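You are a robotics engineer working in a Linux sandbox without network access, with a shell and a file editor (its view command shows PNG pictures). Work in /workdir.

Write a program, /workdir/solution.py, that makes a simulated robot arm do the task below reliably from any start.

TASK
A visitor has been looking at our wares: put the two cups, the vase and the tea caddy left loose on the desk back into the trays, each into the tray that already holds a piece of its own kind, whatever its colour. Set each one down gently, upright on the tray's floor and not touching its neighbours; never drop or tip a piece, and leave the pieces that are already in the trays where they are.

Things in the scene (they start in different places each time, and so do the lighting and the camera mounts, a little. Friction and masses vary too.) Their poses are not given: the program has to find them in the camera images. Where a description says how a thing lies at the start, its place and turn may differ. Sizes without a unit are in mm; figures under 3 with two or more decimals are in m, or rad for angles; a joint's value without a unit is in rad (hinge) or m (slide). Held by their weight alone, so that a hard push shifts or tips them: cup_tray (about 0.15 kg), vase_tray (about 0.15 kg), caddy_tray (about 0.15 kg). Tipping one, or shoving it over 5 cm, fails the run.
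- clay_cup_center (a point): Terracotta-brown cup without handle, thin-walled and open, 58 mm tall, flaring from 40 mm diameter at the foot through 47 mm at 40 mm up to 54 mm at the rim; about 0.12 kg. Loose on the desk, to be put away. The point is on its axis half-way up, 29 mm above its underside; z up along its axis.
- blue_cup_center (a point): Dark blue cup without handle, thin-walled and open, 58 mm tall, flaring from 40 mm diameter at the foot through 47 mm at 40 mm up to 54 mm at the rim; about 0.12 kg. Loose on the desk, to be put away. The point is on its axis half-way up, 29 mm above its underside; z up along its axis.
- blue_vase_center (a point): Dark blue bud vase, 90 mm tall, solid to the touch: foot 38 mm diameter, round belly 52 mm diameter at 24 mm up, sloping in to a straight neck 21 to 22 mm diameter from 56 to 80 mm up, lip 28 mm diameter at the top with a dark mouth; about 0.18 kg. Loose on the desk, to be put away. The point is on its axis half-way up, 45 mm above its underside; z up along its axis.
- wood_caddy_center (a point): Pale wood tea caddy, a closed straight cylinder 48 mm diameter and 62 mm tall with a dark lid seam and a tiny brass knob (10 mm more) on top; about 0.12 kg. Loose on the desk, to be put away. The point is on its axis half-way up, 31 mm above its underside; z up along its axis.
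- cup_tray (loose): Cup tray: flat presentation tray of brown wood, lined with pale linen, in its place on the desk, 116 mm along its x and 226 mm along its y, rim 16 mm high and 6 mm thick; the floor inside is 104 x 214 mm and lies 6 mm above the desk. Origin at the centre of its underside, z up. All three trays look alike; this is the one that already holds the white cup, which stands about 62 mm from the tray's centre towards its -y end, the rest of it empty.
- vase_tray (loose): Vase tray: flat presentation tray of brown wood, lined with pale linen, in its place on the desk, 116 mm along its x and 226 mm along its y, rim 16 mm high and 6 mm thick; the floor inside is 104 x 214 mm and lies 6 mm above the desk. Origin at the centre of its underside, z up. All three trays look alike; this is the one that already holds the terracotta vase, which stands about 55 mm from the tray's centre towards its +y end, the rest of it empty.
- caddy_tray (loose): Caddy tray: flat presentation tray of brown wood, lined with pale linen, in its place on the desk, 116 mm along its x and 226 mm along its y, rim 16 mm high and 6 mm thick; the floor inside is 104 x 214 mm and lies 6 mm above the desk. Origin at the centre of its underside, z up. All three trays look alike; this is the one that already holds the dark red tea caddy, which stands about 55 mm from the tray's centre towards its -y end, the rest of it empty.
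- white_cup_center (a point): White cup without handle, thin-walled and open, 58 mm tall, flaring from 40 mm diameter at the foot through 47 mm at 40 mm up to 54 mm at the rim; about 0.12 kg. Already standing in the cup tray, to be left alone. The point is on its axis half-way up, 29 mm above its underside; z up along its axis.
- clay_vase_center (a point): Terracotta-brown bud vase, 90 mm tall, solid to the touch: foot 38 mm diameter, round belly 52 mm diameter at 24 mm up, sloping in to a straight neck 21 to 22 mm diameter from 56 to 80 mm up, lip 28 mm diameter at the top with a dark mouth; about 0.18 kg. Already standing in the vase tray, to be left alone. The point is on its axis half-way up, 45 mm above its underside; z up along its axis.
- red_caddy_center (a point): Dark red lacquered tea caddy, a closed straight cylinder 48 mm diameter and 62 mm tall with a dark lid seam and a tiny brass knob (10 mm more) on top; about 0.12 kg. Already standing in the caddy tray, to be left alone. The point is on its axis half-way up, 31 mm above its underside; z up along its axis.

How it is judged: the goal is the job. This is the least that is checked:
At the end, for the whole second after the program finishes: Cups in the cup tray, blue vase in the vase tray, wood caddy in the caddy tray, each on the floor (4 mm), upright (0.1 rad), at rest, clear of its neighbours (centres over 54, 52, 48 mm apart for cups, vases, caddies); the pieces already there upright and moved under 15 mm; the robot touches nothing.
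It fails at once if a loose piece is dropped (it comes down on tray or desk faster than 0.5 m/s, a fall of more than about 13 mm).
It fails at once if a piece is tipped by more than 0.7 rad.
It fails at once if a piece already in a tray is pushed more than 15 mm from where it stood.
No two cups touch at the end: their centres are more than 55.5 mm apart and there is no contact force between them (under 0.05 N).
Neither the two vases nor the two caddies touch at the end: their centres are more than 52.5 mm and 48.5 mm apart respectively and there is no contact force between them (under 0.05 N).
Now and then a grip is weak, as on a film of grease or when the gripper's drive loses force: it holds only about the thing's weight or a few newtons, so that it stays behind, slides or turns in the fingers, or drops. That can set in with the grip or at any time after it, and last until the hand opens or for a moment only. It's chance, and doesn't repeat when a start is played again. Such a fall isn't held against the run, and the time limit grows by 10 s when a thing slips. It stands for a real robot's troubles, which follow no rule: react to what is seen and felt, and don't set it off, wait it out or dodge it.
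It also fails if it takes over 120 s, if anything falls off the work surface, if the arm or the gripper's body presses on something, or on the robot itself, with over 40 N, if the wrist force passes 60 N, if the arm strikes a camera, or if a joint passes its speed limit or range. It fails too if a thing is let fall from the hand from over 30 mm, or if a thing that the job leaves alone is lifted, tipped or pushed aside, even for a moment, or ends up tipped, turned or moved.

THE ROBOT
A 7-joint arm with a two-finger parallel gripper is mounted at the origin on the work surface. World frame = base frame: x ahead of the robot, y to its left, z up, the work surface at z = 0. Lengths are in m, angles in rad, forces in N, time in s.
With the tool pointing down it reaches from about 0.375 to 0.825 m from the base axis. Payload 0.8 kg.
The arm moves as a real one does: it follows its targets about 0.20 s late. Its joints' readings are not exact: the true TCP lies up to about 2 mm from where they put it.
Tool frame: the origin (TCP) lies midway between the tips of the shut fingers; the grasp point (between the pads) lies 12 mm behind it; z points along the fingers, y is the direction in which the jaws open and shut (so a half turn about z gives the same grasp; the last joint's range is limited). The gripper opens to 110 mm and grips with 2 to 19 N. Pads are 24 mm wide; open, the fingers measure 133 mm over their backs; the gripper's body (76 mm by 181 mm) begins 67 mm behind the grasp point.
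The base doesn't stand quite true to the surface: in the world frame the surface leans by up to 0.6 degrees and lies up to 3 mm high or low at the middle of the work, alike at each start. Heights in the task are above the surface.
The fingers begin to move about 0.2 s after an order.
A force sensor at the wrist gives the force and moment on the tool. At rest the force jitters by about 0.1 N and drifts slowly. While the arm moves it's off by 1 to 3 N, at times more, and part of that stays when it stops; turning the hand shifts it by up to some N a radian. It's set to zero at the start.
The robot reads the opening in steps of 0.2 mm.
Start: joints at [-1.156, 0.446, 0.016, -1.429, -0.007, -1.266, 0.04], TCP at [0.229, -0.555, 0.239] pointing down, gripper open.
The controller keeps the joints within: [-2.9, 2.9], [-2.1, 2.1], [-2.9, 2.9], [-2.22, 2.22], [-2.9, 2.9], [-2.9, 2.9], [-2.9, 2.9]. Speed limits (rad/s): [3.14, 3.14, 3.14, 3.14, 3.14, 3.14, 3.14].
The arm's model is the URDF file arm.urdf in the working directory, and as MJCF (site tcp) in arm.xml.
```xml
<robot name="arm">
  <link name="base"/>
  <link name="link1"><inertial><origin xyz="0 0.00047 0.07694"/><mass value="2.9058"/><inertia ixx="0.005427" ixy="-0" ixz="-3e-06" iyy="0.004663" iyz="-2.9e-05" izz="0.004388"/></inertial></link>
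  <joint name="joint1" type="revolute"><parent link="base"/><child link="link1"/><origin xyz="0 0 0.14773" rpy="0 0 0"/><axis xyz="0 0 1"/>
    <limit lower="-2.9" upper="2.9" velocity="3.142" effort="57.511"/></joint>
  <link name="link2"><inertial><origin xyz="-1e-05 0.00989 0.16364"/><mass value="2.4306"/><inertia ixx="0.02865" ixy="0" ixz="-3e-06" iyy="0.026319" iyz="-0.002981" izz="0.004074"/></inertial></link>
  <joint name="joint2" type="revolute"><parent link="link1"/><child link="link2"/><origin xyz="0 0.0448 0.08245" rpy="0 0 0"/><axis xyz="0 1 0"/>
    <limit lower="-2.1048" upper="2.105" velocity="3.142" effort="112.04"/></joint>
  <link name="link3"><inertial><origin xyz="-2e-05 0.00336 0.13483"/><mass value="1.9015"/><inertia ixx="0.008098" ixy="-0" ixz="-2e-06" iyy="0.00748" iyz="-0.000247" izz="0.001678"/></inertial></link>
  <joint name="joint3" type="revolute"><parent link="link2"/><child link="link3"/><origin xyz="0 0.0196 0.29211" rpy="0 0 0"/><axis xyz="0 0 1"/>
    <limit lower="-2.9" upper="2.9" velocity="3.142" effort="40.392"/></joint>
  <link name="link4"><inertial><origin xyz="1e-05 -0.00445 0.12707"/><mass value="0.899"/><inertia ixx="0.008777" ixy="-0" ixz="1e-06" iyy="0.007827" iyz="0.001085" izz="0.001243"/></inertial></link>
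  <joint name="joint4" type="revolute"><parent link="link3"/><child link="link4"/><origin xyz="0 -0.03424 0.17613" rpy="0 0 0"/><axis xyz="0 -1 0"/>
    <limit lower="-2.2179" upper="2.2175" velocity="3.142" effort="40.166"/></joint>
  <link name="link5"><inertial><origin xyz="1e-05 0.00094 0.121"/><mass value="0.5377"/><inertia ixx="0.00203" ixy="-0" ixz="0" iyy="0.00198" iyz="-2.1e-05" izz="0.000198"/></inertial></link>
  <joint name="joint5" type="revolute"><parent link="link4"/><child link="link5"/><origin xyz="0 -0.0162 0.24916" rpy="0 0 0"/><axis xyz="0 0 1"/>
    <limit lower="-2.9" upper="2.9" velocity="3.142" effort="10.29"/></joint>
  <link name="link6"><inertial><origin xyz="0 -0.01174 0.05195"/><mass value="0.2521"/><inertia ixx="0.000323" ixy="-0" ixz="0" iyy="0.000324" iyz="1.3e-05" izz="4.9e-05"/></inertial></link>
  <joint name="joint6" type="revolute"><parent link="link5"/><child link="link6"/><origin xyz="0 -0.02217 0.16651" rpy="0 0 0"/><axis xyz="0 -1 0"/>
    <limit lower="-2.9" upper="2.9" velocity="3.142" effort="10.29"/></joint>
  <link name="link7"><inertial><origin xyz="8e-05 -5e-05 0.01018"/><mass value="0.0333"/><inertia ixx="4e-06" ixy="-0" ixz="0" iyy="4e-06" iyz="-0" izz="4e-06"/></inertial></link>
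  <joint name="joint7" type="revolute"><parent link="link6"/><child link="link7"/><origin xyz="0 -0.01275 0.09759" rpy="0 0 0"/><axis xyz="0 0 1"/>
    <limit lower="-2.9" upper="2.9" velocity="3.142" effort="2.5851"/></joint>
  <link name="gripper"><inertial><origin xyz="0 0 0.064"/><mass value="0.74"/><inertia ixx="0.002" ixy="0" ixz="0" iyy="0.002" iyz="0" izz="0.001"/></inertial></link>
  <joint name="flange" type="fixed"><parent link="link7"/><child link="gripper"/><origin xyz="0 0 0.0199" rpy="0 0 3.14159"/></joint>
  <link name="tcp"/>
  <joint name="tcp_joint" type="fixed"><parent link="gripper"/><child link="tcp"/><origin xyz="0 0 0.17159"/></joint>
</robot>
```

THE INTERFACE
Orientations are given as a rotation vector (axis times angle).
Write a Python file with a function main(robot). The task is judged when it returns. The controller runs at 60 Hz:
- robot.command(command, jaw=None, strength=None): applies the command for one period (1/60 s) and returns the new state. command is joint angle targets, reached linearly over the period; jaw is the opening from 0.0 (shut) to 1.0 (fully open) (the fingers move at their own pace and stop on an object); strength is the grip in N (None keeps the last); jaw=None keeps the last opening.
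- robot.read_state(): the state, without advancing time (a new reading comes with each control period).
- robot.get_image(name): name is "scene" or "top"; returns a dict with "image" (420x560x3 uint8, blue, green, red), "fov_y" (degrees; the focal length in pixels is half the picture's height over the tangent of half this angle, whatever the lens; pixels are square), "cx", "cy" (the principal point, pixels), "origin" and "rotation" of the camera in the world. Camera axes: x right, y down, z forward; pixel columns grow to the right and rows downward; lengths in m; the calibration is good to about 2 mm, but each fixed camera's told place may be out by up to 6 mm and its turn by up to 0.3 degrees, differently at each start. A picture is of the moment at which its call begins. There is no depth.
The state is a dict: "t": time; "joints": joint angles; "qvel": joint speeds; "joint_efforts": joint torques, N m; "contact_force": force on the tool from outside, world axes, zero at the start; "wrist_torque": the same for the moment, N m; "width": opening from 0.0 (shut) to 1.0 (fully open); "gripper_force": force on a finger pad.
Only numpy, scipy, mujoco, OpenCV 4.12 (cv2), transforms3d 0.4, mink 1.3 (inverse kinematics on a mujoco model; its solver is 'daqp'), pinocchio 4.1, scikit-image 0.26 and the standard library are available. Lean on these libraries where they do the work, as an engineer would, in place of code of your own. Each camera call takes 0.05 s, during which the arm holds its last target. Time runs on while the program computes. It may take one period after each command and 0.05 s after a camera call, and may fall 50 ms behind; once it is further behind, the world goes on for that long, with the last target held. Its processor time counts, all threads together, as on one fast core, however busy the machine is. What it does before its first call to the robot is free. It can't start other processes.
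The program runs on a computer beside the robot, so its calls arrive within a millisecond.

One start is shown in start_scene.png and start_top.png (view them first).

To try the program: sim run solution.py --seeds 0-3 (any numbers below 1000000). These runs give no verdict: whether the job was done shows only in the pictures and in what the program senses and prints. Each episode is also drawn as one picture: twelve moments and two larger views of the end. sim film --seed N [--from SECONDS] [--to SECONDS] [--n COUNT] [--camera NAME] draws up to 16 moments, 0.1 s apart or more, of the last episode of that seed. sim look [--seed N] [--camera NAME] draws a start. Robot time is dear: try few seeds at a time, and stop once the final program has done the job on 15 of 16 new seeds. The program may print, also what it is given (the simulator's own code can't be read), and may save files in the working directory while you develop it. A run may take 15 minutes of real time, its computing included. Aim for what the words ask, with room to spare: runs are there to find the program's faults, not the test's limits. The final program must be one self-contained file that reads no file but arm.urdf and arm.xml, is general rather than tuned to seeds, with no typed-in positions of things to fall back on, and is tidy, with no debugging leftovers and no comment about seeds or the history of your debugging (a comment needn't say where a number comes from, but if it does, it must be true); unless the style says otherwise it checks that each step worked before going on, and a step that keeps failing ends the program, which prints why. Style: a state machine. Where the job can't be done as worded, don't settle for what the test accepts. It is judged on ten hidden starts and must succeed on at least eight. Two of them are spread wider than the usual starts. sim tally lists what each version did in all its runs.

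```bash
cd /workdir; ls -la; cat arm.xml; sim --help; nproc
```

View /workdir/start_scene.png

View /workdir/start_top.png

```text
total 680
drwxr-xr-x  3 agent agent   4096 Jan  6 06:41 .
drwxr-xr-x 23 root  root    4096 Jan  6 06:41 ..
-rw-r--r--  1 agent agent   3439 Jan  1  1970 arm.urdf
-rw-r--r--  1 agent agent   2380 Jan  1  1970 arm.xml
drwxr-xr-x  2 agent agent   4096 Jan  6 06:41 pics
-rw-r--r--  1 agent agent 375255 Jan  1  1970 start_scene.png
-rw-r--r--  1 agent agent 295416 Jan  1  1970 start_top.png
<mujoco model="arm">
  <compiler angle="radian" eulerseq="XYZ"/>
  <worldbody>
    <body name="link1" pos="0 0 0.14773" euler="0 0 0">
      <joint name="joint1" axis="0 0 1" range="-2.9 2.9" armature="0.985"/>
      <inertial pos="0 0.00047 0.07694" mass="2.9058" fullinertia="0.005427 0.004663 0.004388 -0 -3e-06 -2.9e-05"/>
      <body name="link2" pos="0 0.0448 0.08245" euler="0 0 0">
        <joint name="joint2" axis="0 1 0" range="-2.1048 2.105" armature="2.48"/>
        <inertial pos="-1e-05 0.00989 0.16364" mass="2.4306" fullinertia="0.02865 0.026319 0.004074 0 -3e-06 -0.002981"/>
        <body name="link3" pos="0 0.0196 0.29211" euler="0 0 0">
          <joint name="joint3" axis="0 0 1" range="-2.9 2.9" armature="0.626"/>
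          <inertial pos="-2e-05 0.00336 0.13483" mass="1.9015" fullinertia="0.008098 0.00748 0.001678 -0 -2e-06 -0.000247"/>
          <body name="link4" pos="0 -0.03424 0.17613" euler="0 0 0">
            <joint name="joint4" axis="0 -1 0" range="-2.2179 2.2175" armature="0.624"/>
            <inertial pos="1e-05 -0.00445 0.12707" mass="0.899" fullinertia="0.008777 0.007827 0.001243 -0 1e-06 0.001085"/>
            <body name="link5" pos="0 -0.0162 0.24916" euler="0 0 0">
              <joint name="joint5" axis="0 0 1" range="-2.9 2.9" armature="0.0406"/>
              <inertial pos="1e-05 0.00094 0.121" mass="0.5377" fullinertia="0.00203 0.00198 0.000198 -0 0 -2.1e-05"/>
              <body name="link6" pos="0 -0.02217 0.16651" euler="0 0 0">
                <joint name="joint6" axis="0 -1 0" range="-2.9 2.9" armature="0.0382"/>
                <inertial pos="0 -0.01174 0.05195" mass="0.2521" fullinertia="0.000323 0.000324 4.9e-05 -0 0 1.3e-05"/>
                <body name="link7" pos="0 -0.01275 0.09759" euler="0 0 0">
                  <joint name="joint7" axis="0 0 1" range="-2.9 2.9" armature="0.00488"/>
                  <inertial pos="8e-05 -5e-05 0.01018" mass="0.0333" fullinertia="4e-06 4e-06 4e-06 -0 0 -0"/>
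                  <body name="gripper" pos="0 0 0.0199" euler="0 0 3.14159">
                    <inertial pos="0 0 0.064" mass="0.74" diaginertia="0.002 0.002 0.001"/>
                    <site name="tcp" pos="0 0 0.17159"/>
                  </body>
                </body>
              </body>
            </body>
          </body>
        </body>
      </body>
    </body>
  </worldbody>
</mujoco>usage: sim [-h] {run,look,film,tally} ...

positional arguments:
  {run,look,film,tally}

options:
  -h, --help            show this help message and exit
4
```

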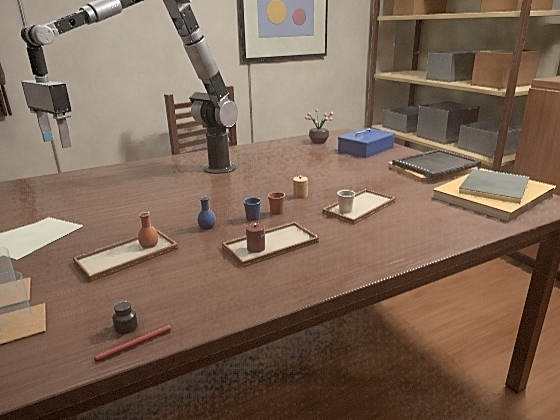

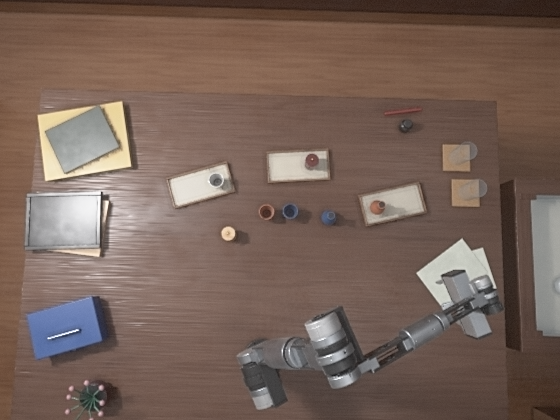

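```bash
cd /workdir; sim run --help; sim look --help; sim film --help; ls pics; cat > cap.py <<'E'
import numpy as np, pickle, time, os
def main(robot):
    d={}
    for n in ("top","scene"):
        d[n]=[robot.get_image(n) for _ in range(4)]
        print({k:v for k,v in d[n][0].items() if k!='image'})
    print(robot.read_state())
    os.makedirs('cap',exist_ok=True)
    pickle.dump(d,open('cap/%d.pkl'%(time.time()*1000),'wb'))
E
time sim run cap.py --seeds 0-3; ls cap pics
```

```text
usage: sim run [-h] [--seeds SEEDS] [--film] program

positional arguments:
  program

options:
  -h, --help     show this help message and exit
  --seeds SEEDS
  --film
usage: sim look [-h] [--seed SEED] [--camera CAMERA]

options:
  -h, --help       show this help message and exit
  --seed SEED
  --camera CAMERA
usage: sim film [-h] [--seed SEED] [--from START] [--to STOP] [--n N]
                [--camera CAMERA]

options:
  -h, --help       show this help message and exit
  --seed SEED
  --from START
  --to STOP
  --n N
  --camera CAMERA
seed 0: ran (1.7 s)
  peaks (forces smoothed over 0.04 s; joint_speed as a share of its limit): {'wrist_N': 0.07, 'joint_speed': 0.0}
  printed:
    {'fov_y': 49.970981070355705, 'cx': 282.2587515634586, 'cy': 212.1804758749022, 'origin': array([ 0.29296053, -0.03642625,  1.59838188]), 'rotation': array([-2.13748229,  2.15222352, -0.17098059])}
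    {'fov_y': 52.61605408684043, 'cx': 275.5539217650845, 'cy': 202.25521368662987, 'origin': array([ 1.55719673, -0.53593128,  0.57784761]), 'rotation': array([-1.74981252, -1.09607767,  0.71034591])}
    {'t': 0.4, 'joints': array([-1.15579613,  0.44683992,  0.01567213, -1.4300923 , -0.00681493,
           -1.26618255,  0.04036726]), 'qvel': array([ 6.84045589e-05,  7.62202555e-06,  2.77435334e-04,  6.75965459e-05,
           -1.22963085e-04, -1.22788332e-03, -1.20332110e-03]), 'joint_efforts': array([ 4.95611390e-02, -2.27886762e+01, -5.37843299e-01,  6.90328892e+00,
           -3.22552283e-01, -1.40439997e-03,  6.51447897e-03]), 'contact_force': array([0.02110619, 0.02029614, 0.04232698]), 'wrist_torque': array([-0.00709504,  0.00322777, -0.00538438]), 'gripper_force': 0.0, 'width': 1.0007010196649673}
seed 1: ran (1.7 s)
  peaks (forces smoothed over 0.04 s; joint_speed as a share of its limit): {'wrist_N': 0.07, 'joint_speed': 0.0}
  printed:
    {'fov_y': 49.970981070355705, 'cx': 282.2587515634586, 'cy': 212.1804758749022, 'origin': array([ 0.27545758, -0.02574862,  1.61939075]), 'rotation': array([-2.11780633,  2.16049793, -0.17199721])}
    {'fov_y': 52.61605408684043, 'cx': 275.5539217650845, 'cy': 202.25521368662987, 'origin': array([ 1.55998457, -0.55753649,  0.53958009]), 'rotation': array([-1.73320357, -1.06624856,  0.70546341])}
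    {'t': 0.4, 'joints': array([-1.1558093 ,  0.44685189,  0.01565483, -1.43010776, -0.00683684,
           -1.26619938,  0.04042237]), 'qvel': array([ 7.49692849e-05, -5.24906502e-04, -4.65039214e-05,  3.71428120e-04,
            7.41283122e-04, -6.27128218e-04, -4.88008222e-04]), 'joint_efforts': array([ 4.61646306e-02, -2.27838878e+01, -5.23106962e-01,  6.91239418e+00,
           -3.13450886e-01, -1.98955005e-02, -3.29016797e-03]), 'contact_force': array([ 0.09368834,  0.0236918 , -0.0236581 ]), 'wrist_torque': array([0.00849366, 0.00221976, 0.00718597]), 'gripper_force': 0.0, 'width': 1.0007010196649673}
seed 2: ran (1.7 s)
  peaks (forces smoothed over 0.04 s; joint_speed as a share of its limit): {'wrist_N': 0.07, 'joint_speed': 0.0}
  printed:
    {'fov_y': 49.970981070355705, 'cx': 282.2587515634586, 'cy': 212.1804758749022, 'origin': array([ 0.28688774, -0.008767  ,  1.62461371]), 'rotation': array([-2.1686087 ,  2.13315745, -0.19504026])}
    {'fov_y': 52.61605408684043, 'cx': 275.5539217650845, 'cy': 202.25521368662987, 'origin': array([ 1.57650298, -0.52984553,  0.56358347]), 'rotation': array([-1.75728754, -1.0886847 ,  0.74153284])}
    {'t': 0.4, 'joints': array([-1.1557884 ,  0.44687784,  0.01566018, -1.43011365, -0.0068437 ,
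           -1.26618305,  0.04036329]), 'qvel': array([ 1.27071899e-04,  8.02536433e-04,  1.62950920e-04,  5.86914341e-04,
           -5.40876794e-04, -1.11734210e-03,  2.76962888e-06]), 'joint_efforts': array([ 4.22010388e-02, -2.27896763e+01, -5.45715774e-01,  6.91692884e+00,
           -3.42309956e-01, -2.33186020e-02,  2.25629365e-02]), 'contact_force': array([ 0.07716623, -0.07299468,  0.02447626]), 'wrist_torque': array([-0.0090931 , -0.0079517 ,  0.00462215]), 'gripper_force': 0.0, 'width': 1.0007010196649673}
seed 3: ran (1.7 s)
  peaks (forces smoothed over 0.04 s; joint_speed as a share of its limit): {'wrist_N': 0.07, 'joint_speed': 0.0}
  printed:
    {'fov_y': 49.970981070355705, 'cx': 282.2587515634586, 'cy': 212.1804758749022, 'origin': array([ 0.2999176 , -0.0255605 ,  1.62560606]), 'rotation': array([-2.17725342,  2.12704662, -0.14365124])}
    {'fov_y': 52.61605408684043, 'cx': 275.5539217650845, 'cy': 202.25521368662987, 'origin': array([ 1.575727 , -0.5452797,  0.5649356]), 'rotation': array([-1.75331247, -1.09277098,  0.72273959])}
    {'t': 0.4, 'joints': array([-1.15578735,  0.4468277 ,  0.01568065, -1.43012103, -0.00683416,
           -1.26617267,  0.04038863]), 'qvel': array([-5.79835634e-04,  1.78460272e-04, -1.87410827e-04,  1.17975878e-03,
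           -6.27653192e-05,  2.05061639e-04, -5.96137359e-05]), 'joint_efforts': array([ 4.49081548e-02, -2.27758226e+01, -5.31558711e-01,  6.91788531e+00,
           -3.28614528e-01, -1.77031140e-02,  2.19835699e-03]), 'contact_force': array([-0.03019839, -0.06260025,  0.0120245 ]), 'wrist_torque': array([-0.00406417, -0.00899819, -0.00569004]), 'gripper_force': 0.0, 'width': 1.0007010196649673}
4 run
cap:
1799217690689.pkl
1799217690701.pkl
1799217690822.pkl
1799217691127.pkl

pics:

real	0m6.636s
user	0m0.039s
sys	0m0.013s
```

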